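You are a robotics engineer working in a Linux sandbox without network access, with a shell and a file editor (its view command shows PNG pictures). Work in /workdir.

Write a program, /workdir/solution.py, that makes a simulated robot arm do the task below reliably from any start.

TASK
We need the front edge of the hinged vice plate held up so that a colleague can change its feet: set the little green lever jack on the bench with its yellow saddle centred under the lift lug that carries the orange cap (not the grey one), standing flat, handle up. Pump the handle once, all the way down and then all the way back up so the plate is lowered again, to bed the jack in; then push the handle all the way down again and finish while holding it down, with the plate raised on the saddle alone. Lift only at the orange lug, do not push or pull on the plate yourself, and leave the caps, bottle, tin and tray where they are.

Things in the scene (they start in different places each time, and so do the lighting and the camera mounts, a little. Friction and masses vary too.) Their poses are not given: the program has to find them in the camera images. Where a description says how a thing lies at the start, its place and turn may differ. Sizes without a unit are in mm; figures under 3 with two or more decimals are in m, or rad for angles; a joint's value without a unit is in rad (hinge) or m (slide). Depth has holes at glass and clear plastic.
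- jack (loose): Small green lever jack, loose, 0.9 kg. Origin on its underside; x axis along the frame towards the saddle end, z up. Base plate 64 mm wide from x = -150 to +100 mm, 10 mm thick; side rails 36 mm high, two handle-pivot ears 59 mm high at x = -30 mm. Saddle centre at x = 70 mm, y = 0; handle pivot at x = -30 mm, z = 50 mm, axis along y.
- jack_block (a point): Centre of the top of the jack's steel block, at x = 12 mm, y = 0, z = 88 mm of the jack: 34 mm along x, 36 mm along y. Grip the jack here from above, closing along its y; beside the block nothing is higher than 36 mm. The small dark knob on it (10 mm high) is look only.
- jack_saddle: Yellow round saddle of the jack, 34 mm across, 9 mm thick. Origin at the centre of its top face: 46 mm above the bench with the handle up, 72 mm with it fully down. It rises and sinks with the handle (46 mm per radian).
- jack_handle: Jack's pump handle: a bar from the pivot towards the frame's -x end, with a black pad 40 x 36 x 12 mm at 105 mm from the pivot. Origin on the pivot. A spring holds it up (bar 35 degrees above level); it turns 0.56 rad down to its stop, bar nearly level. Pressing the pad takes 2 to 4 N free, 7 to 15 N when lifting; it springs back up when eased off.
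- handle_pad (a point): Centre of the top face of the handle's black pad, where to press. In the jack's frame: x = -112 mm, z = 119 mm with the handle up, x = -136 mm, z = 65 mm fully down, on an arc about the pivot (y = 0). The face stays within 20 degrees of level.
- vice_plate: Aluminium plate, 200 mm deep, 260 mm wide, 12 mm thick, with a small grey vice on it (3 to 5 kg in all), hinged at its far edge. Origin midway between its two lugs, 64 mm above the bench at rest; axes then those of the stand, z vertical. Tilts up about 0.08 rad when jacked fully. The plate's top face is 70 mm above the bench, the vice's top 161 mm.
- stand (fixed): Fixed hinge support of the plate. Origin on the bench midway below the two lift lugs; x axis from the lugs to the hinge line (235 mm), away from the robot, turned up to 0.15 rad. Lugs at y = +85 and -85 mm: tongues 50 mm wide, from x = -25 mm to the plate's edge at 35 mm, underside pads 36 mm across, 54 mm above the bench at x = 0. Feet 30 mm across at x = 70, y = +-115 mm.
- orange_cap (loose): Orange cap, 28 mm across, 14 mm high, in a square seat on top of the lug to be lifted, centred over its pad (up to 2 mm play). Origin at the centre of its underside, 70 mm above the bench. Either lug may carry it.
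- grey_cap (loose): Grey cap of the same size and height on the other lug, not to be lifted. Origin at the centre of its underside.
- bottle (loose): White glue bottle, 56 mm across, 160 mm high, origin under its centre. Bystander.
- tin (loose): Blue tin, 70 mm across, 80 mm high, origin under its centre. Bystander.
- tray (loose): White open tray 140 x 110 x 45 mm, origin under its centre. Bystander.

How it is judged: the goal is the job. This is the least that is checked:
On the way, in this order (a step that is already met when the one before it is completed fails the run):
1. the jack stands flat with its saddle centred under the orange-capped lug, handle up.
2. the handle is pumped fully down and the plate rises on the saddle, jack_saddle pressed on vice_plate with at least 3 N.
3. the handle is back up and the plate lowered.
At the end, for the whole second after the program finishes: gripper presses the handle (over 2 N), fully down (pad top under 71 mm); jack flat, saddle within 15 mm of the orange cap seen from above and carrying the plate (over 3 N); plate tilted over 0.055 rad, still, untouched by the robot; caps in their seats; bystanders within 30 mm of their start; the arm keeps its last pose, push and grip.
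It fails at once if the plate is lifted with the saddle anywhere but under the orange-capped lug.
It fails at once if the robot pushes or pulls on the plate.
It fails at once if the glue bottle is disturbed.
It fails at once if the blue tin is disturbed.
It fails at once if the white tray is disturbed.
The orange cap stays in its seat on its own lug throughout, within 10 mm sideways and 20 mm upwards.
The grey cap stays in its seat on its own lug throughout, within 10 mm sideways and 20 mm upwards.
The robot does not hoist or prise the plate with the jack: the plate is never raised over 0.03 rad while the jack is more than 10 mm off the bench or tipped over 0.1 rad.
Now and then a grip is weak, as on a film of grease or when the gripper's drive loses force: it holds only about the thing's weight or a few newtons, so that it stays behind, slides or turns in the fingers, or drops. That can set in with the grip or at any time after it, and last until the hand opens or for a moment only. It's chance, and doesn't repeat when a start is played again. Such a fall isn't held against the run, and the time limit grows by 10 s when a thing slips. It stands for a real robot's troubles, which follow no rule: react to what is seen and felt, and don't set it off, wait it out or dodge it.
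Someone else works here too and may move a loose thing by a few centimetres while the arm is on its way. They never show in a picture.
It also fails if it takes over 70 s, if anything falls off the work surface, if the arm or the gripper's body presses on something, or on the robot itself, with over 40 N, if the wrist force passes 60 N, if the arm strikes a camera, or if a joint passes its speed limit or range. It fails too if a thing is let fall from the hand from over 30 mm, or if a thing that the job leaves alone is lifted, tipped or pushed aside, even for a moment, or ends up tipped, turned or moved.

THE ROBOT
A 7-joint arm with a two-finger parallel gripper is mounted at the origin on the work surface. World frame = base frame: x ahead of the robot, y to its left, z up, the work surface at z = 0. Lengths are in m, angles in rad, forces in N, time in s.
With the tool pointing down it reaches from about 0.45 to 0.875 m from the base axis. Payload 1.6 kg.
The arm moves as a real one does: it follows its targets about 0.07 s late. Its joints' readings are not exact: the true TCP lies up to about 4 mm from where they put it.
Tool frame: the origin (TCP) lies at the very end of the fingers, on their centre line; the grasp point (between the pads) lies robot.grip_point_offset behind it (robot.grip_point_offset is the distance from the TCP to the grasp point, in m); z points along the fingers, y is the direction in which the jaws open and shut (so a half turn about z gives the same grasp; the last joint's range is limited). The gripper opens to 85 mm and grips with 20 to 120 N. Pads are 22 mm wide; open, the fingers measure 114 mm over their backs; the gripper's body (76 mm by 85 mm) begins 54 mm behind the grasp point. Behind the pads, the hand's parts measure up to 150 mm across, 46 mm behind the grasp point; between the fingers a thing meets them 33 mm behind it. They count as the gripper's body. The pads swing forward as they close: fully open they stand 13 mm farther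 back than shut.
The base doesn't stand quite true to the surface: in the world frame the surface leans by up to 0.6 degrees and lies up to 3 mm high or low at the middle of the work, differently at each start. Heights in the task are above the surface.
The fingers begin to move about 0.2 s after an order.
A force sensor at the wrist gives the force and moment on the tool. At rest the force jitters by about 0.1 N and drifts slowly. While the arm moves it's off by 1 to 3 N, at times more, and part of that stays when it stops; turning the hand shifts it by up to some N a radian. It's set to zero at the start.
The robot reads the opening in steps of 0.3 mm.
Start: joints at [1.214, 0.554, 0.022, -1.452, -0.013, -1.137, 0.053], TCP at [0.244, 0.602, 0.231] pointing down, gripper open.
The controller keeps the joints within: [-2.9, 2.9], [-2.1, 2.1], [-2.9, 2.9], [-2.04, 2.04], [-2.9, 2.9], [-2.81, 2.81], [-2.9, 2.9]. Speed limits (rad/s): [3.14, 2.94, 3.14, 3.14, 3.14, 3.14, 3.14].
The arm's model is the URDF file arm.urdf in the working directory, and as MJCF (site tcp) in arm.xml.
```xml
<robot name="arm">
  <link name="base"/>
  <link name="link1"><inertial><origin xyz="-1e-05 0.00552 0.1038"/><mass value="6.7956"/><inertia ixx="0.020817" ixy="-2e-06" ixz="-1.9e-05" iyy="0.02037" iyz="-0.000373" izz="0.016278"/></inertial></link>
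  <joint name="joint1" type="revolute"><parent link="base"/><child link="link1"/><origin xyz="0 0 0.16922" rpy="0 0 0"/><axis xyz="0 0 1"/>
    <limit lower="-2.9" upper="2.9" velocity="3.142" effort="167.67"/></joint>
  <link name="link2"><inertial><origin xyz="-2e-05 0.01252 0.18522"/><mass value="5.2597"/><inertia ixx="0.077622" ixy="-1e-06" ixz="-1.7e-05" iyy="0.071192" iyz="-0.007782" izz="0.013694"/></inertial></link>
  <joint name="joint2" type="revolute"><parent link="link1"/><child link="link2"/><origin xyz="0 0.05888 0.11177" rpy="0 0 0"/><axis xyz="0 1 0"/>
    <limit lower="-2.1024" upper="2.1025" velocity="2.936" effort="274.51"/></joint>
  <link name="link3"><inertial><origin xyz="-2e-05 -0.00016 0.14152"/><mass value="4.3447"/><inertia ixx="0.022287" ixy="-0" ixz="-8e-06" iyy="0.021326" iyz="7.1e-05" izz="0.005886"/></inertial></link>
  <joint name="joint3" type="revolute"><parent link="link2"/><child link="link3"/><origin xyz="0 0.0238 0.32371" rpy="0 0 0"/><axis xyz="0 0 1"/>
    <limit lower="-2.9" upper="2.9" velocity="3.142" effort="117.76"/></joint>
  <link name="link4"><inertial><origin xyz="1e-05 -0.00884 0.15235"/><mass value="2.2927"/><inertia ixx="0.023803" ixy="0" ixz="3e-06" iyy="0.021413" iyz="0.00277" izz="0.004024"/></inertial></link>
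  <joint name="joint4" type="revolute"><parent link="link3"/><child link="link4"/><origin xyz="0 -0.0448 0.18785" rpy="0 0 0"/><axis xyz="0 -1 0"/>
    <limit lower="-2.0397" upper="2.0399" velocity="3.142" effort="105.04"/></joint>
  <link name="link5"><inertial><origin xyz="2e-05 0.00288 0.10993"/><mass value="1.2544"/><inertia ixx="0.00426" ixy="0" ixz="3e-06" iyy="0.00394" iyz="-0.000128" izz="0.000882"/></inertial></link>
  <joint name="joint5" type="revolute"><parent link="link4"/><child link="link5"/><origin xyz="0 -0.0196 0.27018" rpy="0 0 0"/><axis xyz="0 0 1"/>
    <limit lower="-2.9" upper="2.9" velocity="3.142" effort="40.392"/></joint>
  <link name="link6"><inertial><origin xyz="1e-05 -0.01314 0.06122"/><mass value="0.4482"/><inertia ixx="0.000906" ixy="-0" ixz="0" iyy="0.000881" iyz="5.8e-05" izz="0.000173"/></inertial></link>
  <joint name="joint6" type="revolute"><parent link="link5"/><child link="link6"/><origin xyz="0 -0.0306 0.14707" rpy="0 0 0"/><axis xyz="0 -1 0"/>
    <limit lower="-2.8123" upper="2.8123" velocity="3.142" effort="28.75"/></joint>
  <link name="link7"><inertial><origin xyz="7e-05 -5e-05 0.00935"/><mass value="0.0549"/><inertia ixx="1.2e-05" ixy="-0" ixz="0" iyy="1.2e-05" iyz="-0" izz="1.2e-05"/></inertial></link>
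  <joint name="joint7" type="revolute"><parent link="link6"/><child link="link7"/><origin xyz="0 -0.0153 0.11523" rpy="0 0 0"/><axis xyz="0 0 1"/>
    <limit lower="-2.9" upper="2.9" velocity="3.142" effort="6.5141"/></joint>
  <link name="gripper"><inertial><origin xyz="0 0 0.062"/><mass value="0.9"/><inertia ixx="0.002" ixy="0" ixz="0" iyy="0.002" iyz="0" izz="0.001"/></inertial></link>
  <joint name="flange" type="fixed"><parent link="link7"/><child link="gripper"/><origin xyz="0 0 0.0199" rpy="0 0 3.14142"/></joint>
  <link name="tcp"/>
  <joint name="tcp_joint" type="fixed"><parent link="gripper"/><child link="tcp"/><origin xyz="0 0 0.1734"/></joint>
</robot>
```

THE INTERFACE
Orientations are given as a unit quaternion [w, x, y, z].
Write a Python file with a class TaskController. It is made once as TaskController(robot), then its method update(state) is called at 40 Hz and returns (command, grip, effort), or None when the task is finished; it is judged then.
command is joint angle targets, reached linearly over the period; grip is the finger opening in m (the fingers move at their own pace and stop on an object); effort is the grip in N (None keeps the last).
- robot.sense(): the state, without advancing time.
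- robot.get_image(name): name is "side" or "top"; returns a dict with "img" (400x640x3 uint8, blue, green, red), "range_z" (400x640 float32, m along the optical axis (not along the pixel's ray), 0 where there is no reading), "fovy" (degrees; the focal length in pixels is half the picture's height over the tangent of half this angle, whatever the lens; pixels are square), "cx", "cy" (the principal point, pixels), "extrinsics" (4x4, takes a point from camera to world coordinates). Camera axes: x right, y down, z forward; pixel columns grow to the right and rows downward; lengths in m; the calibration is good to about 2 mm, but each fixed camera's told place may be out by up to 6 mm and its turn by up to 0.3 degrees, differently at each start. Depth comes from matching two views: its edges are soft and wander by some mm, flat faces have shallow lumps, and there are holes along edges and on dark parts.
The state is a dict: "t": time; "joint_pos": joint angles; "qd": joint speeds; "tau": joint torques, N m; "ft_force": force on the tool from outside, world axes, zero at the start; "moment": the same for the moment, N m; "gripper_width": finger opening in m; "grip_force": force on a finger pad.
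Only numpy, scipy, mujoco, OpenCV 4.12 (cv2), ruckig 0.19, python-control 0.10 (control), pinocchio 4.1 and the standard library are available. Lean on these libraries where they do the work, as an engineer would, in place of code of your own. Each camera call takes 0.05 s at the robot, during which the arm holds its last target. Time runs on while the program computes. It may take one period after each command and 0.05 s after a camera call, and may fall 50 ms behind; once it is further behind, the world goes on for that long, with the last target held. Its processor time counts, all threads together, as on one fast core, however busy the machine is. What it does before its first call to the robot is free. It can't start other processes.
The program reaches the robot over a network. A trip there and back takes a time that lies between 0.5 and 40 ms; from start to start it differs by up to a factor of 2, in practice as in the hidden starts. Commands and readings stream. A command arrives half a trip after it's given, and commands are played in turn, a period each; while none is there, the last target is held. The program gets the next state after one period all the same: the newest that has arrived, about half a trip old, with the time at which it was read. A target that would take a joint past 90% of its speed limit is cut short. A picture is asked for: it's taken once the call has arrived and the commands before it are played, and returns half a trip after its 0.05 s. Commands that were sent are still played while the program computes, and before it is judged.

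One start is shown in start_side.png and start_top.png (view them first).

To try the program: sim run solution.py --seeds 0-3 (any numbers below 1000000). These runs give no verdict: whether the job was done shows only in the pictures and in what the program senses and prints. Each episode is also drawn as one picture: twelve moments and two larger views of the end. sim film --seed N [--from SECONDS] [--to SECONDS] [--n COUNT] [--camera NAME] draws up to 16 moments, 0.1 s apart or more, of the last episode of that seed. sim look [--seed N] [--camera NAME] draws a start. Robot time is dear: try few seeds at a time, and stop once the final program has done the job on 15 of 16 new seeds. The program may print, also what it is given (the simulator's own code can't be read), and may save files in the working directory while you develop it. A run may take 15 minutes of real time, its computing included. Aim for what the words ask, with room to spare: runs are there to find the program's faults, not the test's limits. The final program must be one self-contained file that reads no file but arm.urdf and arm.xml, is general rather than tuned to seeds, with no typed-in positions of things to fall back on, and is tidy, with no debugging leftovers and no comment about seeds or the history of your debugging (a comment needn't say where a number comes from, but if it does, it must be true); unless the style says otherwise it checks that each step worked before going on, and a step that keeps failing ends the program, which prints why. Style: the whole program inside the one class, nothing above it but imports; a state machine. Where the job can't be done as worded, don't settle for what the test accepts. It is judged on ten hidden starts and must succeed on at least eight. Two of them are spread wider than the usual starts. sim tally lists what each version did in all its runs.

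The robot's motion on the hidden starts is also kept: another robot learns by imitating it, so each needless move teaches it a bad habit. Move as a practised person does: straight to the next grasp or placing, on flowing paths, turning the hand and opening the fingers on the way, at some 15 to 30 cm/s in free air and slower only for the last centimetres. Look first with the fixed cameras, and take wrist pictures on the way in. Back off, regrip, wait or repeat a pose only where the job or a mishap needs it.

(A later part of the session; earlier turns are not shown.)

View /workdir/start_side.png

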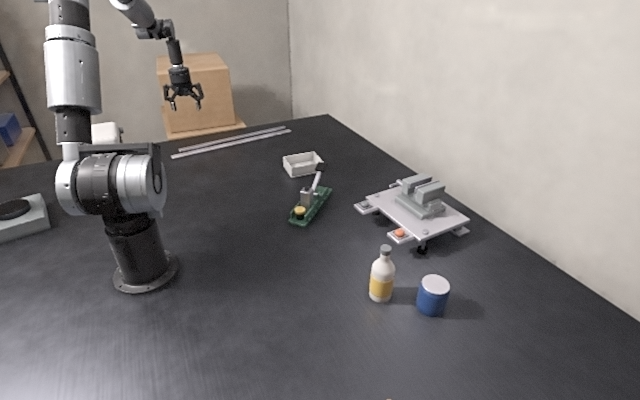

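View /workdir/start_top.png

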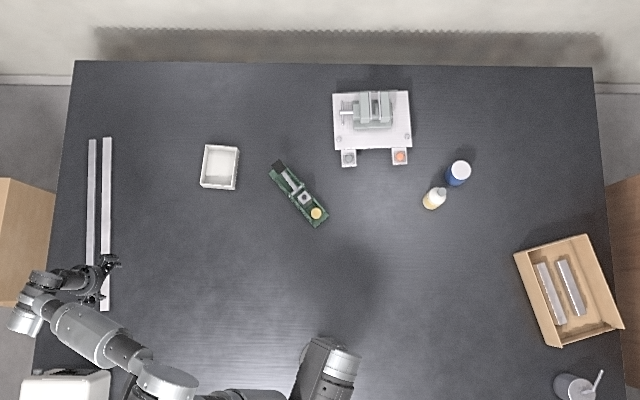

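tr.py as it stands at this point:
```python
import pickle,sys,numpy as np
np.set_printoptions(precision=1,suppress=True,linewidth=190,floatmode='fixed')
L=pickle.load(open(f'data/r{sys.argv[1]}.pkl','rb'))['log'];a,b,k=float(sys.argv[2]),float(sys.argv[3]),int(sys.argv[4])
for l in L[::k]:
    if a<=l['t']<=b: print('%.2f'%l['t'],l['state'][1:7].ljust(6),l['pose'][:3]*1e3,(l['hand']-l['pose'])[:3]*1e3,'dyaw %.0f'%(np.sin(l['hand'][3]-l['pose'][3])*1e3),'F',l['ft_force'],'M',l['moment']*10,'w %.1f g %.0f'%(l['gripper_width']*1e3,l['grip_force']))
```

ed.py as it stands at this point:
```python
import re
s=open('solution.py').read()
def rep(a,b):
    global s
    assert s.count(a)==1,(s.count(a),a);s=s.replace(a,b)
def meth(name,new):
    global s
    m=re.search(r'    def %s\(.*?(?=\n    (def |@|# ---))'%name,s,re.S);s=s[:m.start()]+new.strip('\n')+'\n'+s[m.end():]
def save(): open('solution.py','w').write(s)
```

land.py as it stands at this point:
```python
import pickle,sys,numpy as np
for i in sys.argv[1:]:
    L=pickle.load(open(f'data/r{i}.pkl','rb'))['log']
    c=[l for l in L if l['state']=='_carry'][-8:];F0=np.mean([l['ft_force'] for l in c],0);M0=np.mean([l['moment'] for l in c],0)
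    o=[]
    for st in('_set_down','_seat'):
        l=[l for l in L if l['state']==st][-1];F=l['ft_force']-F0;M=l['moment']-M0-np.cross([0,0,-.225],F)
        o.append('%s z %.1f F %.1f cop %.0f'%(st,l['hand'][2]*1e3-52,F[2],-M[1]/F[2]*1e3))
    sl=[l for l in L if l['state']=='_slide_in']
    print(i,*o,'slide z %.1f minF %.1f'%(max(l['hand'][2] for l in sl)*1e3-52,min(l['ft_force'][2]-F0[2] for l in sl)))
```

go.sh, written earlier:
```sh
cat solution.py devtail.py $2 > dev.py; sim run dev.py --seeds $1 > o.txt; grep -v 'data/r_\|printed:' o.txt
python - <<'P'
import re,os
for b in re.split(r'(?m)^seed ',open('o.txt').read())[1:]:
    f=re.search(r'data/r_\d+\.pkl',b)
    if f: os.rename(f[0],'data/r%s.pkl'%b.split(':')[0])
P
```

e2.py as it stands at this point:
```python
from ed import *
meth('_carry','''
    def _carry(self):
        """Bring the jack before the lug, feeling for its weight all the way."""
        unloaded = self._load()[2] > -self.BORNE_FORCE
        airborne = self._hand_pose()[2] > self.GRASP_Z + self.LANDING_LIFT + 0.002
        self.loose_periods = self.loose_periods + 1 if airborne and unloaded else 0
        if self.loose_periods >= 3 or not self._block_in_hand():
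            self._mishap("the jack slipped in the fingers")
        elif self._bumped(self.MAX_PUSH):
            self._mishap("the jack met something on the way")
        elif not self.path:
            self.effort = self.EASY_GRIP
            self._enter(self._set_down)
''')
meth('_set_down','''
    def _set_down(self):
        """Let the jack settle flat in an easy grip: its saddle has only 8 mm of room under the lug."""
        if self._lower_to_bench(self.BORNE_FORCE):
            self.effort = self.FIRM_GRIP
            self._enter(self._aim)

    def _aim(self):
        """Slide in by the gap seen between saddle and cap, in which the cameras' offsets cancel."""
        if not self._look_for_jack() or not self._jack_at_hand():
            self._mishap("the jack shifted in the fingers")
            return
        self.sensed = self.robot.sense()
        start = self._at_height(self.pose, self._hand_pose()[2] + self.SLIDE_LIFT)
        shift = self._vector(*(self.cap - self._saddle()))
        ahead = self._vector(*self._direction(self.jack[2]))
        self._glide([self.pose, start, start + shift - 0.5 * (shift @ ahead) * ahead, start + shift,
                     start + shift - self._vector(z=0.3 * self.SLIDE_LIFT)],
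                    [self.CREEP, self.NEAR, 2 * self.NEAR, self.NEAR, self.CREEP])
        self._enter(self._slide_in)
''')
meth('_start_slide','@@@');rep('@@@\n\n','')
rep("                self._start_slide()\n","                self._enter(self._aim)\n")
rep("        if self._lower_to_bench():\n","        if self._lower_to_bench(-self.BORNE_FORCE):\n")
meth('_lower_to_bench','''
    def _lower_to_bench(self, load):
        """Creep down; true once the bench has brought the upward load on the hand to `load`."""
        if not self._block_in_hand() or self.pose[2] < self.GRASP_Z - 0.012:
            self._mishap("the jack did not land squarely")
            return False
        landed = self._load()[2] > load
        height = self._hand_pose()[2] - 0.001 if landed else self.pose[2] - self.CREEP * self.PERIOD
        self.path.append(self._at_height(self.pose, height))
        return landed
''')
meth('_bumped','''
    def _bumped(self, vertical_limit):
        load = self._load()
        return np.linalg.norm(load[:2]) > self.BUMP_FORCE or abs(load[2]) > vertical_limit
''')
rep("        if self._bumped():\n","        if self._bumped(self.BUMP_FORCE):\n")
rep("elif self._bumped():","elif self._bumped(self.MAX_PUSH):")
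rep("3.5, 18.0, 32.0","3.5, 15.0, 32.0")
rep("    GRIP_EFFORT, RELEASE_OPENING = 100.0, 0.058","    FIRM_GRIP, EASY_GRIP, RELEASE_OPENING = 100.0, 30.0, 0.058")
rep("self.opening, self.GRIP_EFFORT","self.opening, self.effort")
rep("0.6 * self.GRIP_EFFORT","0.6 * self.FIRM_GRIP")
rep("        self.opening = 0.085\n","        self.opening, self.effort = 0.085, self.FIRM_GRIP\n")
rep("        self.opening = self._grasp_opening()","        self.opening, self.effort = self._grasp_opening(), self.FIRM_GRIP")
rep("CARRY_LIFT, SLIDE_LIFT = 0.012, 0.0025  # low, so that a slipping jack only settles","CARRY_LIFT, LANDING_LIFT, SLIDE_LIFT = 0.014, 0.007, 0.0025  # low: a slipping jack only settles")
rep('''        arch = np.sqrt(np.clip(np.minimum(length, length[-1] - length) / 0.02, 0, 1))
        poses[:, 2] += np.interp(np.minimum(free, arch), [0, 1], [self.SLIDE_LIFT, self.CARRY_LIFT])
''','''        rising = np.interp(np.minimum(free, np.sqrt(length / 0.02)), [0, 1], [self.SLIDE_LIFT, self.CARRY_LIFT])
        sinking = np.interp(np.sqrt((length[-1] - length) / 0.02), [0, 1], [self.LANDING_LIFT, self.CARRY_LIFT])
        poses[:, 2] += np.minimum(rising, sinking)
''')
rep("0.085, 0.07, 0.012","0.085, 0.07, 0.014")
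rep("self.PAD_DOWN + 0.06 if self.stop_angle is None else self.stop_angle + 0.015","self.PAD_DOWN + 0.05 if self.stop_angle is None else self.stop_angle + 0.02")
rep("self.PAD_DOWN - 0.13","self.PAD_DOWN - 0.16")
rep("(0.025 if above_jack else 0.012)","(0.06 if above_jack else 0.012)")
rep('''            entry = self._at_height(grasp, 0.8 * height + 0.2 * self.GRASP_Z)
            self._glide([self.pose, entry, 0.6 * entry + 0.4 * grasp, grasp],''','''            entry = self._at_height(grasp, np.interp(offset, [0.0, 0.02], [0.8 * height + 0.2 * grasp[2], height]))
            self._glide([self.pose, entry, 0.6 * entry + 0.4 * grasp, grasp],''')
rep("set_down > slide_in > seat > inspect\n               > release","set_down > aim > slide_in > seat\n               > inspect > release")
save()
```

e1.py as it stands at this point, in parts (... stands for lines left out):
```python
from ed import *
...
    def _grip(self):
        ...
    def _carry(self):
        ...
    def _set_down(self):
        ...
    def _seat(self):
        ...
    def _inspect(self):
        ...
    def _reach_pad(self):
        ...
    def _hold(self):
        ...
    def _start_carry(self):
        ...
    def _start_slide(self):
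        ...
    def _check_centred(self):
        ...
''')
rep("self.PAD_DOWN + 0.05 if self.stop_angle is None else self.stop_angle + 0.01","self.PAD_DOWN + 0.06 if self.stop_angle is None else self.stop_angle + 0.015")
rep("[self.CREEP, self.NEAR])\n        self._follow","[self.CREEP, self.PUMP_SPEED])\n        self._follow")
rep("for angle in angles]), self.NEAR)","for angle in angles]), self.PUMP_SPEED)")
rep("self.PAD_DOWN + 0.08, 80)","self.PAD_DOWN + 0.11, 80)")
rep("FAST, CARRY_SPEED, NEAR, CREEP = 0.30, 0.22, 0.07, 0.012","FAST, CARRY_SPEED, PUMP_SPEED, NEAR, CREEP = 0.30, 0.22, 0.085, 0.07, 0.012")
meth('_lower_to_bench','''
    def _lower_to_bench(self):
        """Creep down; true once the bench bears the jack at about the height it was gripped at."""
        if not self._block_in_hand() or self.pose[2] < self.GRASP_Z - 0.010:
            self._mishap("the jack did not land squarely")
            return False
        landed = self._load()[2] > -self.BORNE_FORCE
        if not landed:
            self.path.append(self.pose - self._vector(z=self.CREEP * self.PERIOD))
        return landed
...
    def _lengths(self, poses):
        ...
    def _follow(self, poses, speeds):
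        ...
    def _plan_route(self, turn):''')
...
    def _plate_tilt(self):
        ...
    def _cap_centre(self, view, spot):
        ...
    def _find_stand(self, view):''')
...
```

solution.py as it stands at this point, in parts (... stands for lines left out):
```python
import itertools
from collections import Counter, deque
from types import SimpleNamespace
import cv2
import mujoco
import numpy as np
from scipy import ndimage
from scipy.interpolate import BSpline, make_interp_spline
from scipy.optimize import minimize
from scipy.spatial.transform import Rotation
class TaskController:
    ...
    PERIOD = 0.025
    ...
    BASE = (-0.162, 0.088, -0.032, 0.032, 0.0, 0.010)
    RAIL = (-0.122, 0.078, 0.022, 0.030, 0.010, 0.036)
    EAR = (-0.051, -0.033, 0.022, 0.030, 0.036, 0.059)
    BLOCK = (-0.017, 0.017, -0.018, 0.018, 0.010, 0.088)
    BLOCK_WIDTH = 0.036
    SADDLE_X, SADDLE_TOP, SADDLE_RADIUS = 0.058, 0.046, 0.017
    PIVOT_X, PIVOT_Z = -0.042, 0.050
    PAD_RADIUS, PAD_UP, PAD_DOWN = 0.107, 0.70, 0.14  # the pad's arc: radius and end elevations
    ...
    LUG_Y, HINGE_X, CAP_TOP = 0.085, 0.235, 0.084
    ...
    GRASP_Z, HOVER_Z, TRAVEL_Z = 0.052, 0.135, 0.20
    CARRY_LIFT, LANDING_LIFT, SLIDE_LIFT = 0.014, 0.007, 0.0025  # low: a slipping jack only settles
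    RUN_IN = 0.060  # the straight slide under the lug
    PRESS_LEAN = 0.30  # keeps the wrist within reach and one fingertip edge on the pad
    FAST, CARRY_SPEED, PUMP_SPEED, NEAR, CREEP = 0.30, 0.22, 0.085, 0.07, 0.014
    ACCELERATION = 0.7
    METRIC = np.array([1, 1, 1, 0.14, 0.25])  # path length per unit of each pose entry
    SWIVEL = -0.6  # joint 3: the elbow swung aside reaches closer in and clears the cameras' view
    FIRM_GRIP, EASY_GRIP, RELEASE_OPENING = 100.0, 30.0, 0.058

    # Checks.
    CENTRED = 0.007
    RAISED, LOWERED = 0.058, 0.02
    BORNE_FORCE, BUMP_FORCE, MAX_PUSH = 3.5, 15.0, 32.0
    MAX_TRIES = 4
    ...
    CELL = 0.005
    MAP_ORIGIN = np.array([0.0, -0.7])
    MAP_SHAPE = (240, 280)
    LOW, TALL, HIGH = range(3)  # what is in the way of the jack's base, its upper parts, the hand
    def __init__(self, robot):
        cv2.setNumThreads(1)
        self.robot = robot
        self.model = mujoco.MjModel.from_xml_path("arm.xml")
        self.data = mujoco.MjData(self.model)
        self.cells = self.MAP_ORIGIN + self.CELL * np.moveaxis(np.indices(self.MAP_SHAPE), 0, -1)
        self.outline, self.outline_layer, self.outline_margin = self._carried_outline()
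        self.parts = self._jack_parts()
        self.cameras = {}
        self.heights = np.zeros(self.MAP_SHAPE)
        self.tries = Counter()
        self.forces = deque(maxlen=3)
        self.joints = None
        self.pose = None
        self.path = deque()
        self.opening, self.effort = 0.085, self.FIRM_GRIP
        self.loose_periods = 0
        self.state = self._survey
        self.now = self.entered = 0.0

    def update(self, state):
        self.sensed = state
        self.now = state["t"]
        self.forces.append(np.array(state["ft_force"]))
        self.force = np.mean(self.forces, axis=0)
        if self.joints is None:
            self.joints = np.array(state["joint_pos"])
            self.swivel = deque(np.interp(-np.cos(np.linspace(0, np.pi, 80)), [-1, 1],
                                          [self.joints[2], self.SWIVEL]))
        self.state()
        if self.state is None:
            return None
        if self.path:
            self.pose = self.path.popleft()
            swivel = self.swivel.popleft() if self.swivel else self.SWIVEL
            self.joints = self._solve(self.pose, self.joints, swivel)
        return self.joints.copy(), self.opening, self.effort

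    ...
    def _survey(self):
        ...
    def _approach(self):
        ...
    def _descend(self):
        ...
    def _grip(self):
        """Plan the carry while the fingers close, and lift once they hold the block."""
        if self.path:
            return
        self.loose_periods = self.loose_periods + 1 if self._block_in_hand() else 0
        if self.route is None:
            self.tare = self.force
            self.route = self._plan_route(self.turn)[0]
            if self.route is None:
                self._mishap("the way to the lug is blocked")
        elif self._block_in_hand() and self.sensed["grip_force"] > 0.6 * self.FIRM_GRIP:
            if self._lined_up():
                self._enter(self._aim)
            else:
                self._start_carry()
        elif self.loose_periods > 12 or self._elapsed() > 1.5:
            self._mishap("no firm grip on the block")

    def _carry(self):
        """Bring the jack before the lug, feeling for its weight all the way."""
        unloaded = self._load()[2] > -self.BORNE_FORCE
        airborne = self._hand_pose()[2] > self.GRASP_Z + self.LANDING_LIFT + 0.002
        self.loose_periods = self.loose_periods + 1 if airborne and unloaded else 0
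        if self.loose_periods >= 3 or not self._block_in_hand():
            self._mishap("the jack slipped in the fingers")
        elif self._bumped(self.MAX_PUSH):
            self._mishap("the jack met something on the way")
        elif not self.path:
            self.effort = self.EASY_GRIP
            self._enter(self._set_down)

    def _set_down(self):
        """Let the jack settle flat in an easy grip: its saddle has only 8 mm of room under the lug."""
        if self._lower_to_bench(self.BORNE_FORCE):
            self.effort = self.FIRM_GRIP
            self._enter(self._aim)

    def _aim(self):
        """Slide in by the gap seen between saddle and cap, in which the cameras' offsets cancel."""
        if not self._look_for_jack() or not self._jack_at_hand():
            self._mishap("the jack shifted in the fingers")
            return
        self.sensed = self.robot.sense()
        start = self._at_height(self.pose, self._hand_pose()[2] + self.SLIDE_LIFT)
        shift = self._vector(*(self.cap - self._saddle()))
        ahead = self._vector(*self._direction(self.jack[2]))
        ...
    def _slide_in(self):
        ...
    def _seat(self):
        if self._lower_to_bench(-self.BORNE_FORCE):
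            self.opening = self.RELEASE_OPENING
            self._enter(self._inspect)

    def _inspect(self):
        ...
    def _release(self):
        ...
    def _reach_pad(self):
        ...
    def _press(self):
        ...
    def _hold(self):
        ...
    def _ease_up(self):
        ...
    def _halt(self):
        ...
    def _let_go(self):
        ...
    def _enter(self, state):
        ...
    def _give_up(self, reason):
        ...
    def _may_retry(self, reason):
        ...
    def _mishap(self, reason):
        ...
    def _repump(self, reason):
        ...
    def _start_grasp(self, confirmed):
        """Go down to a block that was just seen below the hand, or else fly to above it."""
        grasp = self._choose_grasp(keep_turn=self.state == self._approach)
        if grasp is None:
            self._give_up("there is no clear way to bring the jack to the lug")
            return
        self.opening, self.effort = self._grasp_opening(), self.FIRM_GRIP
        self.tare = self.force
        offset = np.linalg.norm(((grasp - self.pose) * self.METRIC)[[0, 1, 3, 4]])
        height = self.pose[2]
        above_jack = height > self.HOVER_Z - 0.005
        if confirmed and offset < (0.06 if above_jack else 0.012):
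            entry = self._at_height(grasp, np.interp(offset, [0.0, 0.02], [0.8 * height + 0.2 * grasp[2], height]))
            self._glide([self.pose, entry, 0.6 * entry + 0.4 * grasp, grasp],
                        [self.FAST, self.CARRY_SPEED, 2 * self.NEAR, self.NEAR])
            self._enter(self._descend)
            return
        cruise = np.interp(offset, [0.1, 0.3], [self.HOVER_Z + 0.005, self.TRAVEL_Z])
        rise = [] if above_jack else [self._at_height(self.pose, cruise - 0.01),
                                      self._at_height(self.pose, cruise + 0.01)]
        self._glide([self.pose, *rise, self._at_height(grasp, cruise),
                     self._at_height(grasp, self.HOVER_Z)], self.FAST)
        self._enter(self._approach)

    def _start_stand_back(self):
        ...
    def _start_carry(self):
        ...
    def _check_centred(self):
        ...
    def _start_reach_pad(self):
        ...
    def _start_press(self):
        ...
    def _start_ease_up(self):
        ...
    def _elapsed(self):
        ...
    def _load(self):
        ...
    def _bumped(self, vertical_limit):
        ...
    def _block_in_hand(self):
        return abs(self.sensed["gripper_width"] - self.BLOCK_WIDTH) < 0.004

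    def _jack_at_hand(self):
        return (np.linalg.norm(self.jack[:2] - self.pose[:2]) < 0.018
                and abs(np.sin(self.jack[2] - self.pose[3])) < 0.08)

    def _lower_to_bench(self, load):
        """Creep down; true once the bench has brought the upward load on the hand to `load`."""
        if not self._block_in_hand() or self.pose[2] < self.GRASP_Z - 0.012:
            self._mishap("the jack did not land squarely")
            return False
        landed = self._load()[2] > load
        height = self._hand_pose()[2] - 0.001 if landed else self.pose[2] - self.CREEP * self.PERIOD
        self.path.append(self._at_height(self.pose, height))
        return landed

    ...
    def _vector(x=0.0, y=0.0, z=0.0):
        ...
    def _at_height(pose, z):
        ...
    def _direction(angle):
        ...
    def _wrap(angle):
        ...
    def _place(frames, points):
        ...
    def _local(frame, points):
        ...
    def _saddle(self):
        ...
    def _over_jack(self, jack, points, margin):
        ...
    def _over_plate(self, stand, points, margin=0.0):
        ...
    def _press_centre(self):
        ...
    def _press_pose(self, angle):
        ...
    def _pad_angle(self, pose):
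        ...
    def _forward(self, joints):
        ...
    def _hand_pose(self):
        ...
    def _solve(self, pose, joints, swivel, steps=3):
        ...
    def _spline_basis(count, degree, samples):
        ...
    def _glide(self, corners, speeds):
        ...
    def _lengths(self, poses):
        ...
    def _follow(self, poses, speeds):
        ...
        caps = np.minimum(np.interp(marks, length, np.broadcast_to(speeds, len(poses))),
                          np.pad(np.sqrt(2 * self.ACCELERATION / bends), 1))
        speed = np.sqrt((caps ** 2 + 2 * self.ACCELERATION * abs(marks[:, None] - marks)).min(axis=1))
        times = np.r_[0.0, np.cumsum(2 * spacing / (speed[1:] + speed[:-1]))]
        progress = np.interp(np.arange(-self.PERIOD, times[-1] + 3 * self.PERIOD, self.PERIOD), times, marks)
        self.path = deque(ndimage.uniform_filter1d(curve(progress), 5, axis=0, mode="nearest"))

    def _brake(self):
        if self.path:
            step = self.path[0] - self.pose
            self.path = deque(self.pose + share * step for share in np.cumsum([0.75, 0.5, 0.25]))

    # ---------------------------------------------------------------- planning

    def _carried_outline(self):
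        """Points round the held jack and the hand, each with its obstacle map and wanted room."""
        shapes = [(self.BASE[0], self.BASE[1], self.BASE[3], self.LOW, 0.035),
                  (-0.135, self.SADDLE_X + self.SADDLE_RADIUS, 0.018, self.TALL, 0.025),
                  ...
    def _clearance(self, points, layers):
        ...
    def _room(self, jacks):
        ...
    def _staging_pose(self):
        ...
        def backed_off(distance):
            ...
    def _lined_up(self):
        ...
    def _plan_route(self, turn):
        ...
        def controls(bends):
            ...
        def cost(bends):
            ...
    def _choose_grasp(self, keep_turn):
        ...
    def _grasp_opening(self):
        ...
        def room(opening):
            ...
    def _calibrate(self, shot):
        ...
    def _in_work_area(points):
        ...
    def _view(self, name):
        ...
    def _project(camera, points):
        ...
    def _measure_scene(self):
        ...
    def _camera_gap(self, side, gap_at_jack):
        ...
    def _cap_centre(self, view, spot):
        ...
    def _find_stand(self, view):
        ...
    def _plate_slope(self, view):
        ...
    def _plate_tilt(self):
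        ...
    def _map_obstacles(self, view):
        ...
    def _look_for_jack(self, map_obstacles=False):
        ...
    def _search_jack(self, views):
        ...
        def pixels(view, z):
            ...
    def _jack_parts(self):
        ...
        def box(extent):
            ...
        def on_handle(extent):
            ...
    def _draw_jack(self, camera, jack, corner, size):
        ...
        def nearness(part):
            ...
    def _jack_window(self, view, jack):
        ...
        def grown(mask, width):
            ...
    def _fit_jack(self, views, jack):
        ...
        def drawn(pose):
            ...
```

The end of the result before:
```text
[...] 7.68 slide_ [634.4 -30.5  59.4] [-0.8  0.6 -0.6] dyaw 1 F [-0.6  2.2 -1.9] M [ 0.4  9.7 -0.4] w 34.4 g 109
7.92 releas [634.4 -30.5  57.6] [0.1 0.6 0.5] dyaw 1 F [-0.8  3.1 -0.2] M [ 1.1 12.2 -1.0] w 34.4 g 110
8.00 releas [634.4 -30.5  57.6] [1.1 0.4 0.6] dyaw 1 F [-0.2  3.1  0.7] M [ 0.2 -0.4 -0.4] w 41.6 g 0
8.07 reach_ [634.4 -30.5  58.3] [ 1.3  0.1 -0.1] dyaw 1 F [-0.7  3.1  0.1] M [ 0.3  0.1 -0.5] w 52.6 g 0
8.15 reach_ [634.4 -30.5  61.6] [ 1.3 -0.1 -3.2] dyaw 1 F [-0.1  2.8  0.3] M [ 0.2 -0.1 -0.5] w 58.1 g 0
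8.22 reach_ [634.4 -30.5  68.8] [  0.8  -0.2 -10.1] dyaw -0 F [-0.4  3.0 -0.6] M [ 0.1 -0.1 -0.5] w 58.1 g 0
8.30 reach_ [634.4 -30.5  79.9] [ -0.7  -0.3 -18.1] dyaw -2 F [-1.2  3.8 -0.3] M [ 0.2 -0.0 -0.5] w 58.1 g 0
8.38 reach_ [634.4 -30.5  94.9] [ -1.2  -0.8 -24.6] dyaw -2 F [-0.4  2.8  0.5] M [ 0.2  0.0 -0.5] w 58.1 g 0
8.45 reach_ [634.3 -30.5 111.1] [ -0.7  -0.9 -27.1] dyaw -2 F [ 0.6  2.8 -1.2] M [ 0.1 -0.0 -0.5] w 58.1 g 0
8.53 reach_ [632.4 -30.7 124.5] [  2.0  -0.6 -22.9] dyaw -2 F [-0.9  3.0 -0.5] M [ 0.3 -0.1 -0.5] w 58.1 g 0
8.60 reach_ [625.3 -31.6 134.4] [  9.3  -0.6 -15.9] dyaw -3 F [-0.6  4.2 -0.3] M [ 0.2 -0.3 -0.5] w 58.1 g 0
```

```bash
cd /workdir; python tr.py 1 4.1 6.3 3; echo; python tr.py 6 3.8 4.5 3; python tr.py 6 6.2 7.3 3; python - <<'E'
import pickle,numpy as np,cv2
ims=[]
for i in(1,4,5,6):
    S=pickle.load(open(f'data/r{i}.pkl','rb'))['shots']
    d=[x for x in S if x[1]=='_aim' and x[2]=='side'][-1][3]['img'][150:260,260:400].astype('f4');ims.append(cv2.resize(((d/np.median(d))**.7*100).clip(0,255).astype('u1'),None,fx=4,fy=4,interpolation=2))
cv2.imwrite('pics/shots.png',np.vstack([np.hstack(ims[i:i+2]) for i in range(0,4,2)]))
E
```

View /workdir/pics/shots.png

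```text
4.13 grip   [525.9 144.4  52.0] [-0.2 -0.2 -0.6] dyaw -0 F [-2.6  1.3 -0.2] M [ 0.1  0.1 -0.3] w 70.5 g 0
4.21 grip   [525.9 144.4  52.0] [-0.2 -0.2 -0.4] dyaw -0 F [-2.5  1.2 -0.1] M [ 0.1  0.0 -0.4] w 60.4 g 0
4.28 grip   [525.9 144.4  52.0] [-0.1 -0.2 -0.2] dyaw -0 F [-2.6  1.3 -0.2] M [ 0.1  0.1 -0.4] w 49.1 g 0
4.36 grip   [525.9 144.4  52.0] [-0.3 -0.4 -0.1] dyaw -0 F [-4.5 -0.2  2.7] M [-2.1  4.5 -0.2] w 37.6 g 1
4.43 carry  [525.9 144.4  52.8] [-0.1 -0.3 -0.5] dyaw -1 F [-3.0  1.8 -1.4] M [-0.3  2.6 -0.2] w 34.7 g 100
4.51 carry  [526.1 143.7  55.5] [-0.2  0.4 -3.2] dyaw 8 F [-2.8  1.2 -2.4] M [-1.0  2.0 -0.2] w 34.7 g 100
4.58 carry  [526.7 141.0  60.1] [-0.9  3.1 -7.4] dyaw 34 F [-1.5  1.4 -8.7] M [ 2.3 -0.3 -0.1] w 34.7 g 100
4.66 carry  [527.9 135.9  64.4] [-3.4  7.7 -9.3] dyaw 78 F [-2.2  1.8 -9.7] M [ 3.9  2.2 -0.1] w 34.7 g 100
4.73 carry  [529.7 128.5  66.0] [-5.1 12.3 -6.3] dyaw 124 F [-2.8  2.5 -7.8] M [ 3.7  2.4 -0.1] w 34.7 g 100
4.81 carry  [531.7 120.1  66.0] [-4.9 15.1 -2.0] dyaw 152 F [-2.8  2.3 -7.3] M [ 3.3  1.2 -0.2] w 34.7 g 100
4.88 carry  [533.8 111.7  66.0] [-4.5 15.7 -0.3] dyaw 160 F [-2.2  1.5 -7.9] M [ 2.7  0.7 -0.3] w 34.7 g 100
4.96 carry  [535.8 103.3  66.0] [-4.6 15.3 -0.2] dyaw 160 F [-4.0  0.4 -8.8] M [ 2.3  0.8 -0.4] w 34.7 g 100
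5.03 carry  [537.8  94.8  66.0] [-4.6 15.0 -0.1] dyaw 160 F [-3.4  1.1 -8.0] M [ 2.3  0.8 -0.5] w 34.7 g 100
5.11 carry  [539.8  86.4  66.0] [-4.4 15.0 -0.1] dyaw 159 F [-2.4  2.3 -8.8] M [ 2.4  0.4 -0.5] w 34.7 g 100
5.18 carry  [541.7  77.9  66.0] [-4.3 14.9 -0.1] dyaw 159 F [-2.2  2.1 -7.8] M [ 2.5  0.3 -0.5] w 34.7 g 100
5.26 carry  [543.6  69.5  66.0] [-4.2 14.9 -0.1] dyaw 159 F [ -2.6   3.6 -11.1] M [ 2.5 -0.0 -0.5] w 34.7 g 100
5.33 carry  [545.4  61.0  66.0] [-4.1 14.9 -0.1] dyaw 159 F [-3.3  1.8 -8.7] M [ 2.5 -0.3 -0.6] w 34.7 g 100
5.41 carry  [547.2  52.6  66.0] [-4.0 15.0 -0.1] dyaw 159 F [ -3.1   2.2 -10.3] M [ 2.4 -0.4 -0.6] w 34.7 g 100
5.48 carry  [549.1  44.2  66.0] [-4.0 15.0 -0.1] dyaw 159 F [-2.2  3.0 -8.4] M [ 2.4 -0.7 -0.6] w 34.7 g 100
5.56 carry  [551.0  35.7  66.0] [-4.0 14.9 -0.0] dyaw 160 F [-0.8  2.3 -5.8] M [-0.6  1.2  0.2] w 34.7 g 100
5.63 carry  [553.0  27.3  66.0] [-4.0 14.9  0.0] dyaw 159 F [ 0.5  7.3 -9.3] M [ 8.5 -5.1 -0.9] w 34.4 g 108
5.71 carry  [555.0  18.8  66.0] [-4.2 14.6  0.1] dyaw 160 F [ -2.6   2.9 -10.5] M [ 1.1 -0.7 -0.6] w 34.4 g 108
5.78 carry  [557.4  10.4  66.0] [-4.5 14.6  0.1] dyaw 159 F [-1.3  3.5 -9.3] M [ 1.0 -1.0 -0.5] w 34.4 g 108
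5.86 carry  [560.1   2.1  66.0] [-5.0 14.6  0.1] dyaw 158 F [-1.3  2.6 -8.2] M [ 1.1 -1.1 -0.6] w 34.4 g 108
5.93 carry  [563.3  -6.3  66.0] [-5.7 14.6  0.1] dyaw 157 F [-1.4  3.2 -9.0] M [ 1.5 -1.4 -0.6] w 34.4 g 109
6.01 carry  [566.9 -14.5  66.0] [-6.3 14.4  0.2] dyaw 156 F [-1.7  3.1 -8.0] M [ 1.3 -1.7 -0.6] w 34.4 g 109
6.08 carry  [570.5 -22.3  65.8] [-6.6 13.8  0.4] dyaw 149 F [ 0.3  2.4 -8.2] M [ 1.1 -1.9 -0.6] w 34.4 g 109
6.16 carry  [573.5 -28.3  64.4] [-5.9 11.5  1.8] dyaw 125 F [ 0.2  3.7 -9.3] M [ 0.9 -2.1 -0.6] w 34.4 g 109
6.23 carry  [575.5 -32.2  61.7] [-4.2  7.5  4.2] dyaw 88 F [-1.0  4.1 -8.1] M [ 0.4 -2.5 -0.7] w 34.4 g 109

3.80 grip   [453.5 206.6  52.0] [-0.1 -0.1 -0.2] dyaw 0 F [ 0.4 -2.1  0.1] M [-0.7 -0.1  0.8] w 54.0 g 0
3.88 grip   [453.5 206.6  52.0] [ 0.2  0.2 -0.0] dyaw 0 F [2.6 1.4 3.2] M [ 5.3 -3.5  1.4] w 42.8 g 2
3.95 grip   [453.5 206.6  52.1] [0.6 0.2 0.3] dyaw 1 F [0.7 1.6 9.3] M [4.2 1.2 1.6] w 35.0 g 100
4.03 carry  [453.5 206.6  53.4] [ 0.4  0.0 -1.0] dyaw 1 F [ 0.8 -2.1 -0.4] M [-1.4  0.3  1.4] w 35.0 g 100
4.10 carry  [453.9 206.2  56.8] [-0.1  0.4 -4.3] dyaw 15 F [ 0.8 -2.0 -8.3] M [-0.2 -0.6  1.1] w 35.0 g 100
4.17 carry  [455.0 205.3  61.7] [-2.4  0.8 -7.8] dyaw 50 F [ 0.4 -1.1 -9.6] M [1.4 2.2 1.1] w 35.0 g 100
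4.25 carry  [456.8 203.7  65.2] [-4.7  1.1 -7.5] dyaw 95 F [ 0.5 -2.0 -9.2] M [0.6 2.4 1.0] w 35.0 g 100
4.33 carry  [459.3 201.6  66.0] [-5.5  2.5 -3.4] dyaw 135 F [-0.1 -1.3 -7.2] M [1.2 1.8 1.1] w 35.0 g 100
4.40 carry  [461.9 199.4  66.0] [-5.3  3.8 -0.6] dyaw 154 F [ 1.0 -0.6 -8.2] M [1.4 0.9 1.0] w 35.0 g 100
4.47 carry  [464.5 197.1  66.0] [-5.2  4.0  0.1] dyaw 157 F [ 0.1 -2.6 -8.9] M [1.0 1.1 1.0] w 35.0 g 100
6.20 set_do [512.0 157.2  56.9] [-0.6 -0.6  1.3] dyaw -1 F [-2.4 -1.0 -8.0] M [-0.1 -1.9  0.2] w 35.0 g 100
6.28 set_do [512.0 157.2  55.8] [-0.1  0.2  3.1] dyaw -1 F [-2.1 -1.4 -7.6] M [-0.2 -1.3  0.3] w 35.0 g 100
6.35 set_do [512.0 157.2  54.8] [0.2 1.0 3.4] dyaw 0 F [-2.3 -1.0 -8.4] M [-0.2 -1.2  0.3] w 35.0 g 100
6.42 set_do [512.0 157.2  53.7] [0.4 1.5 3.3] dyaw 1 F [-2.3 -0.7 -8.5] M [ 0.0 -1.2  0.3] w 35.0 g 100
6.50 set_do [512.0 157.2  52.7] [0.7 1.4 3.1] dyaw 1 F [-2.3 -1.2 -8.7] M [-0.2 -1.2  0.3] w 35.0 g 100
6.58 set_do [512.0 157.2  51.6] [0.7 1.1 2.8] dyaw 1 F [-1.2 -1.3 -4.0] M [ 1.5  4.0 -0.1] w 35.0 g 101
6.65 set_do [512.0 157.2  50.6] [0.5 0.7 2.8] dyaw 1 F [-0.9 -1.0  0.3] M [ 2.8  9.0 -0.7] w 35.0 g 101
6.72 set_do [512.0 157.2  51.4] [0.6 0.4 1.0] dyaw 1 F [ 0.8 -0.5  5.5] M [ 4.5 13.5 -1.0] w 35.0 g 102
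6.94 slide_ [512.2 157.2  51.9] [0.4 0.2 0.3] dyaw 1 F [-1.6  0.4 12.5] M [ 9.6 11.5  1.2] w 35.0 g 103
7.02 slide_ [514.0 157.4  53.2] [-1.4 -0.1 -1.0] dyaw 1 F [-0.7  0.3  7.8] M [ 8.0  9.7 -0.0] w 35.0 g 102
7.09 slide_ [518.6 158.0  54.3] [-6.2 -0.6 -1.8] dyaw 0 F [-3.8 -1.3 -2.5] M [ 1.3 10.7  0.3] w 35.0 g 101
7.17 slide_ [525.3 158.9  54.7] [-10.5  -0.5  -1.4] dyaw 0 F [-4.0 -1.7 -6.5] M [0.0 5.1 0.5] w 35.0 g 100
7.24 slide_ [533.5 159.8  54.7] [-11.5  -0.3  -0.6] dyaw 1 F [-3.3 -1.0 -8.6] M [0.2 0.6 0.4] w 35.0 g 100
```

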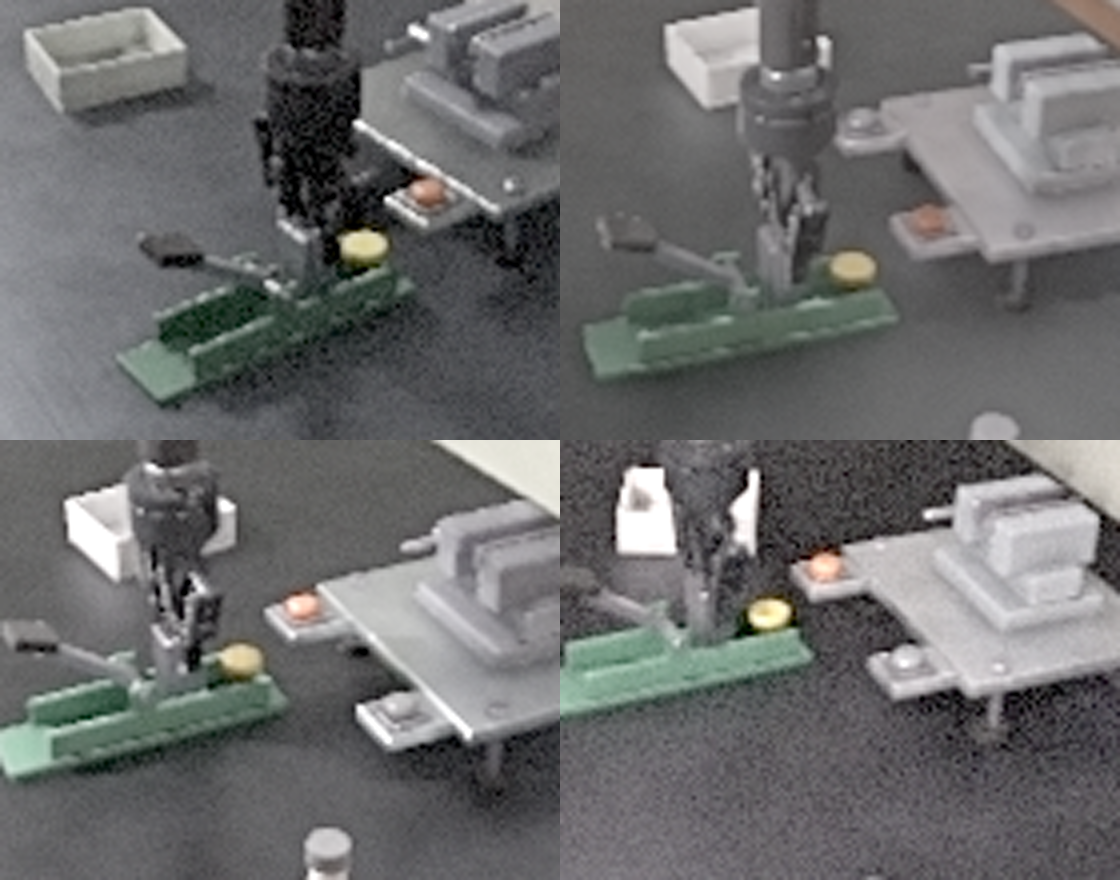

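```bash
cd /workdir; python tr.py 1 5.48 5.72 1; python - <<'E'
import pickle,numpy as np
for i in(0,1,2,3,4,5,6):
    L=[l for l in pickle.load(open(f'data/r{i}.pkl','rb'))['log'] if l['state']=='_carry']
    g=np.array([l['grip_force'] for l in L]);k=abs(np.diff(g)).argmax();print(i,g.min(),g.max(),L[k]['t'],L[k]['t']-L[0]['t'],L[k]['hand'].round(3))
E
sim film --seed 1 --from 5.3 --to 5.8 --n 4 --camera top
```

```text
5.48 carry  [549.1  44.2  66.0] [-4.0 15.0 -0.1] dyaw 159 F [-2.2  3.0 -8.4] M [ 2.4 -0.7 -0.6] w 34.7 g 100
5.51 carry  [549.7  41.3  66.0] [-4.0 15.0 -0.1] dyaw 159 F [-2.0  2.7 -8.4] M [ 2.4 -0.7 -0.6] w 34.7 g 100
5.53 carry  [550.4  38.5  66.0] [-4.0 15.0 -0.1] dyaw 159 F [-1.5  2.7 -8.1] M [ 2.4 -0.8 -0.6] w 34.7 g 100
5.56 carry  [551.0  35.7  66.0] [-4.0 14.9 -0.0] dyaw 160 F [-0.8  2.3 -5.8] M [-0.6  1.2  0.2] w 34.7 g 100
5.58 carry  [551.7  32.9  66.0] [-4.0 14.8  0.0] dyaw 159 F [-1.6  3.0 -7.0] M [-0.2  1.7 -1.3] w 34.7 g 96
5.61 carry  [552.3  30.1  66.0] [-4.1 14.7  0.0] dyaw 160 F [ -0.4   1.8 -13.6] M [ 3.6 -6.9  0.0] w 34.4 g 108
5.63 carry  [553.0  27.3  66.0] [-4.0 14.9  0.0] dyaw 159 F [ 0.5  7.3 -9.3] M [ 8.5 -5.1 -0.9] w 34.4 g 108
5.66 carry  [553.7  24.5  66.0] [-4.1 14.6  0.1] dyaw 160 F [-2.2  0.1 -7.8] M [-6.0  3.6 -0.5] w 34.4 g 109
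5.68 carry  [554.3  21.7  66.0] [-4.2 14.5  0.1] dyaw 160 F [ -1.1   4.4 -10.7] M [ 6.4 -4.0 -0.7] w 34.4 g 109
5.71 carry  [555.0  18.8  66.0] [-4.2 14.6  0.1] dyaw 160 F [ -2.6   2.9 -10.5] M [ 1.1 -0.7 -0.6] w 34.4 g 108
0 99.85706448554993 100.4224956035614 4.2333 0.125 [ 0.565  0.229  0.052 -0.487  0.   ]
1 96.04857802391052 109.34930205345154 5.5833 1.1750000000000007 [ 0.548  0.048  0.066 -2.058  0.   ]
2 99.91771101951599 100.32379746437073 4.6667 0.17499999999999982 [ 0.62   0.108  0.053 -0.179  0.   ]
3 98.70028495788574 99.89445805549622 4.5083 0.0 [0.596 0.12  0.052 0.401 0.   ]
4 99.87252116203308 100.24814486503601 4.2333 0.09999999999999964 [ 0.464  0.139  0.052 -0.199  0.   ]
5 98.50327206077054 99.72034692764282 4.5917 0.0 [ 0.483  0.077  0.053 -1.34   0.   ]
6 100.00152468681335 100.42988777160645 4.075 0.10000000000000009 [ 0.454  0.207  0.052 -0.624  0.   ]
picture: /workdir/pics/part_0_1.png
```

View /workdir/pics/part_0_1.png

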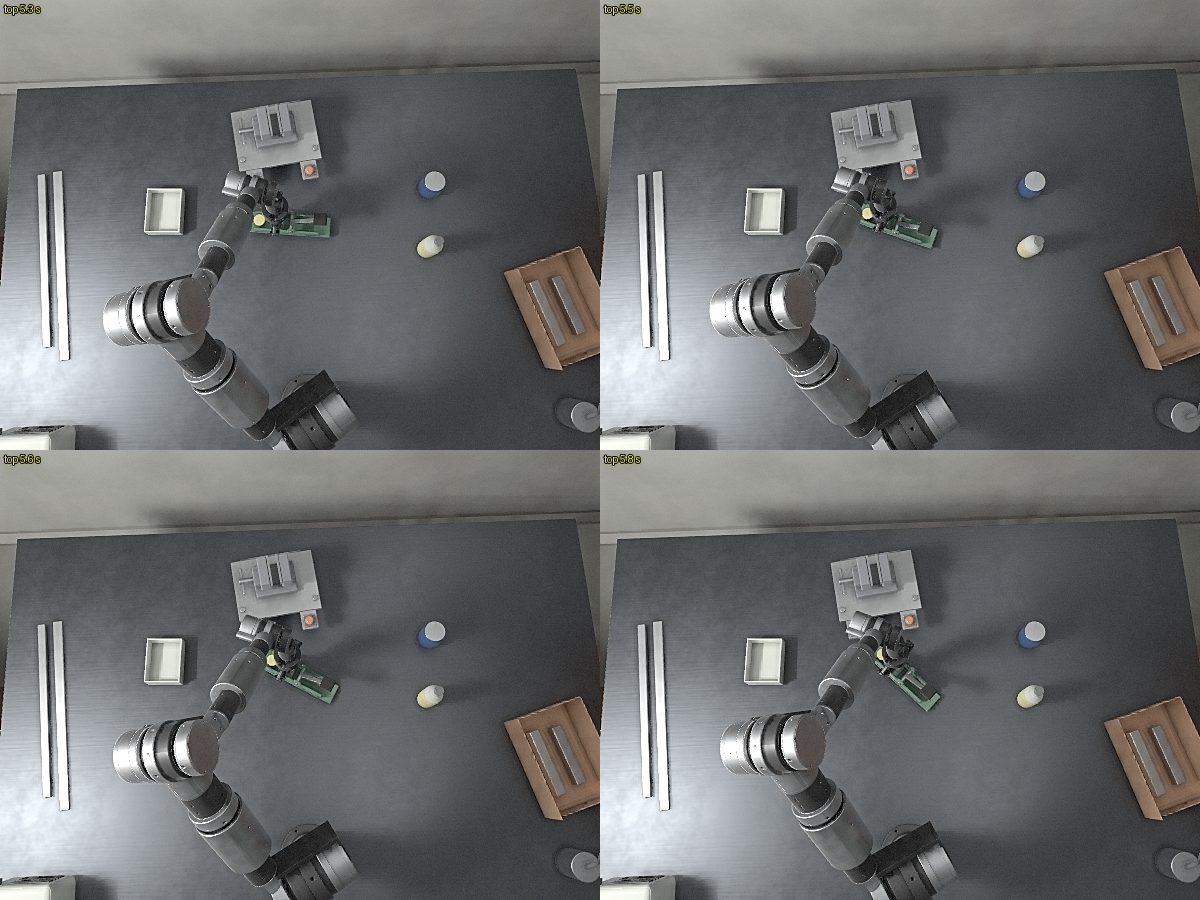

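```bash
cd /workdir; cat > e3.py <<'E'
from ed import *
rep("            self.effort = self.EASY_GRIP\n","")
meth('_set_down','''
    def _set_down(self):
        """Touch down before the lug. A jack that lands early hangs askew and would not fit under."""
        if not self._lower_to_bench():
            return
        if self._hand_pose()[2] > self.GRASP_Z + 0.0035:
            self._mishap("the jack has tilted in the fingers")
        else:
            self._enter(self._aim)
''')
rep("self._lower_to_bench(-self.BORNE_FORCE)","self._lower_to_bench()")
rep("_lower_to_bench(self, load)","_lower_to_bench(self)")
rep("true once the bench has brought the upward load on the hand to `load`.","true once the bench bears the jack's weight.")
rep("self._load()[2] > load","self._load()[2] > -1.0")
rep("FIRM_GRIP, EASY_GRIP, RELEASE_OPENING = 100.0, 30.0, 0.058","GRIP_EFFORT, RELEASE_OPENING = 100.0, 0.058")
rep("self.opening, self.effort = 0.085, self.FIRM_GRIP","self.opening = 0.085")
rep("self.opening, self.effort = self._grasp_opening(), self.FIRM_GRIP","self.opening = self._grasp_opening()")
rep("self.opening, self.effort","self.opening, self.GRIP_EFFORT")
rep("self.FIRM_GRIP","self.GRIP_EFFORT")
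meth('_brake','''
    def _brake(self):
        if len(self.path) > 3:
            step = self.path[0] - self.pose
            self.path = deque(self.pose + share * step for share in np.cumsum([0.75, 0.5, 0.25]))
''')
rep("        self.opening = self._grasp_opening()\n","")
rep('''        if confirmed and offset < (0.06 if above_jack else 0.012):
''','''        astride = not above_jack and offset < 0.012
        if not astride:
            self.opening = self._grasp_opening()
        if confirmed and (astride or (above_jack and offset < 0.06)):
''')
save()
E
python e3.py; cat > truth.py <<'E'

_B2=TaskController
class TaskController(_B2):
    def _hold(s):
        super()._hold()
        if s.state is None:
            s._start_ease_up();s.state=s._away
    def _away(s):
        if not s.path:
            p=s._at_height(s.pose,.24);q=p.copy();q[1]+=.25;q[0]=.5;q[4]=0
            s._glide([s.pose,p,q],.4);s.state=s._truth
    def _truth(s):
        if not s.path:
            s.jack=s._fit_jack([s._view('top')],s.jack);print('TRUTH cap-saddle',np.round((s.cap-s._saddle())*1e3,1),'heading-hand',round(np.tan(s.jack[2]-s.seated[3])*1e3));s.state=None
E
bash go.sh 1 truth.py; bash go.sh 5 truth.py; bash go.sh 7-9 truth.py; python land.py 1 5 7 8 9
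```

```text
seed 1: ran (21.37 s, 0.06 s of it while the program computed)
  peaks (forces smoothed over 0.04 s; joint_speed as a share of its limit): {'wrist_N': 25.24, 'joint_speed': 0.36}
    2.87 look _approach True jack-hand [  0.1  -0.3 -11.6] cap-saddle [ 204.3 -210.1]
    7.06 look _aim True jack-hand [ 0.8  3.8 39.2] cap-saddle [59.1  1.1]
    8.46 look _inspect True jack-hand [-0.7 -0.9 -2.1] cap-saddle [1.1 7.1]
    8.5 s: the saddle is not centred under the lug; trying again.
    8.82 look _let_go True jack-hand [ 1.2 -1.5 -8.8] cap-saddle [-0.8  8.1]
    9.57 look _aim True jack-hand [ 0.8 -1.5 -9.6] cap-saddle [-1.7 10.1]
    10.50 look _inspect True jack-hand [-1.   0.6 12.2] cap-saddle [ 1.9 -3.3]
    12.19 look _reach_pad True jack-hand [123.6  11.7  -3.7] cap-saddle [2.4 0.4]
    14.42 tilt 0.077 F 24.6 lift 12.2 stop None
    15.62 tilt -0.000 F 0.5 lift 12.2 stop 0.105
    17.29 tilt 0.079 F 25.0 lift 13.4 stop 0.105
    Done: the jack is bedded in and holds the plate up at the orange lug.
    TRUTH cap-saddle [-0.  -2.8] heading-hand -4
seed 1 drawn, picture: /workdir/pics/film_27_1.png
1 run
seed 5: ran (18.55 s)
  peaks (forces smoothed over 0.04 s; joint_speed as a share of its limit): {'wrist_N': 25.98, 'joint_speed': 0.47}
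    3.02 look _approach True jack-hand [-2.1 -0.9 28.7] cap-saddle [139.   58.1]
    6.52 look _aim True jack-hand [ -1.5  -3.3 -27.3] cap-saddle [61.5  2.5]
    7.96 look _inspect True jack-hand [ -0.6  -5.6 -44.9] cap-saddle [-0.8  3.3]
    9.64 look _reach_pad True jack-hand [121.6 -11.4 -46.5] cap-saddle [2.6 4.2]
    11.78 tilt 0.077 F 24.0 lift 9.9 stop None
    12.97 tilt 0.003 F -0.3 lift 9.9 stop 0.096
    14.49 tilt 0.080 F 25.2 lift 10.7 stop 0.096
    Done: the jack is bedded in and holds the plate up at the orange lug.
    TRUTH cap-saddle [-1.9  2.1] heading-hand -60
seed 5 drawn, picture: /workdir/pics/film_28_5.png
1 run
seed 7: ran (18.15 s, 0.05 s of it while the program computed)
  peaks (forces smoothed over 0.04 s; joint_speed as a share of its limit): {'wrist_N': 27.76, 'joint_speed': 0.25}
    3.14 look _approach True jack-hand [-0.5  0.7  9.8] cap-saddle [33.3 75.1]
    6.30 look _aim True jack-hand [-0.7 -2.1 -0.6] cap-saddle [60.5 -2.7]
    7.73 look _inspect True jack-hand [ -1.1  -3.8 -17.4] cap-saddle [0.6 2.7]
    9.42 look _reach_pad True jack-hand [123.1 -14.  -24.7] cap-saddle [1.9 3.2]
    11.40 tilt 0.084 F 27.6 lift 11.8 stop None
    12.58 tilt 0.001 F 0.4 lift 11.8 stop 0.118
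    14.09 tilt 0.080 F 26.0 lift 11.1 stop 0.118
    Done: the jack is bedded in and holds the plate up at the orange lug.
    TRUTH cap-saddle [0.5 2.4] heading-hand -29
seed 8: ran (17.84 s, 0.05 s of it while the program computed)
  peaks (forces smoothed over 0.04 s; joint_speed as a share of its limit): {'wrist_N': 25.27, 'joint_speed': 0.47}; upsets: ['jack was moved 16 mm at 1.8 s']
    2.18 look _approach True jack-hand [ 9.2 12.1  2.9] cap-saddle [162.7 -66.5]
    6.12 look _aim True jack-hand [11.4 -6.4 22.1] cap-saddle [48.3 12.3]
    7.36 look _inspect True jack-hand [10.4 -8.1 15. ] cap-saddle [0.9 2.1]
    9.02 look _reach_pad True jack-hand [128.5   5.8  18.1] cap-saddle [2.2 2.4]
    11.13 tilt 0.081 F 25.3 lift 10.4 stop None
    12.30 tilt 0.002 F 1.0 lift 10.4 stop 0.095
    13.77 tilt 0.079 F 24.0 lift 10.7 stop 0.095
    Done: the jack is bedded in and holds the plate up at the orange lug.
    TRUTH cap-saddle [-0.9  2.3] heading-hand -5
seed 9: ran (19.36 s)
  peaks (forces smoothed over 0.04 s; joint_speed as a share of its limit): {'wrist_N': 26.54, 'joint_speed': 0.43}; upsets: ['jack was moved 22 mm at 2.2 s']
    2.64 look _approach True jack-hand [-19.7 -11.6   1.6] cap-saddle [ 147.  -175.7]
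    7.52 look _aim True jack-hand [ 6.3  2.7 28.5] cap-saddle [53.7  0.4]
    8.82 look _inspect True jack-hand [6.2 1.1 7.5] cap-saddle [-0.   2.9]
    10.49 look _reach_pad True jack-hand [127.1  10.9  15. ] cap-saddle [1.1 2.4]
    12.62 tilt 0.078 F 25.7 lift 10.2 stop None
    13.80 tilt -0.003 F 0.7 lift 10.2 stop 0.095
    15.30 tilt 0.076 F 25.7 lift 11.2 stop 0.095
    Done: the jack is bedded in and holds the plate up at the orange lug.
    TRUTH cap-saddle [1.5 2.4] heading-hand 0
seed 7 drawn, picture: /workdir/pics/film_31_7.png
seed 8 drawn, picture: /workdir/pics/film_31_8.png
seed 9 drawn, picture: /workdir/pics/film_31_9.png
3 run
1 _set_down z 0.9 F 23.8 cop -24 _seat z 0.1 F 24.1 cop -10 slide z 3.9 minF -0.5
5 _set_down z 0.6 F 17.8 cop -14 _seat z 0.4 F 26.6 cop -12 slide z 4.0 minF -1.6
7 _set_down z 0.6 F 20.9 cop 13 _seat z 0.3 F 30.6 cop 5 slide z 3.9 minF -0.8
8 _set_down z 0.5 F 24.5 cop -35 _seat z 0.5 F 21.7 cop -48 slide z 3.6 minF -0.9
9 _set_down z 0.9 F 19.0 cop -55 _seat z 0.8 F 10.1 cop -118 slide z 3.9 minF -0.3
```

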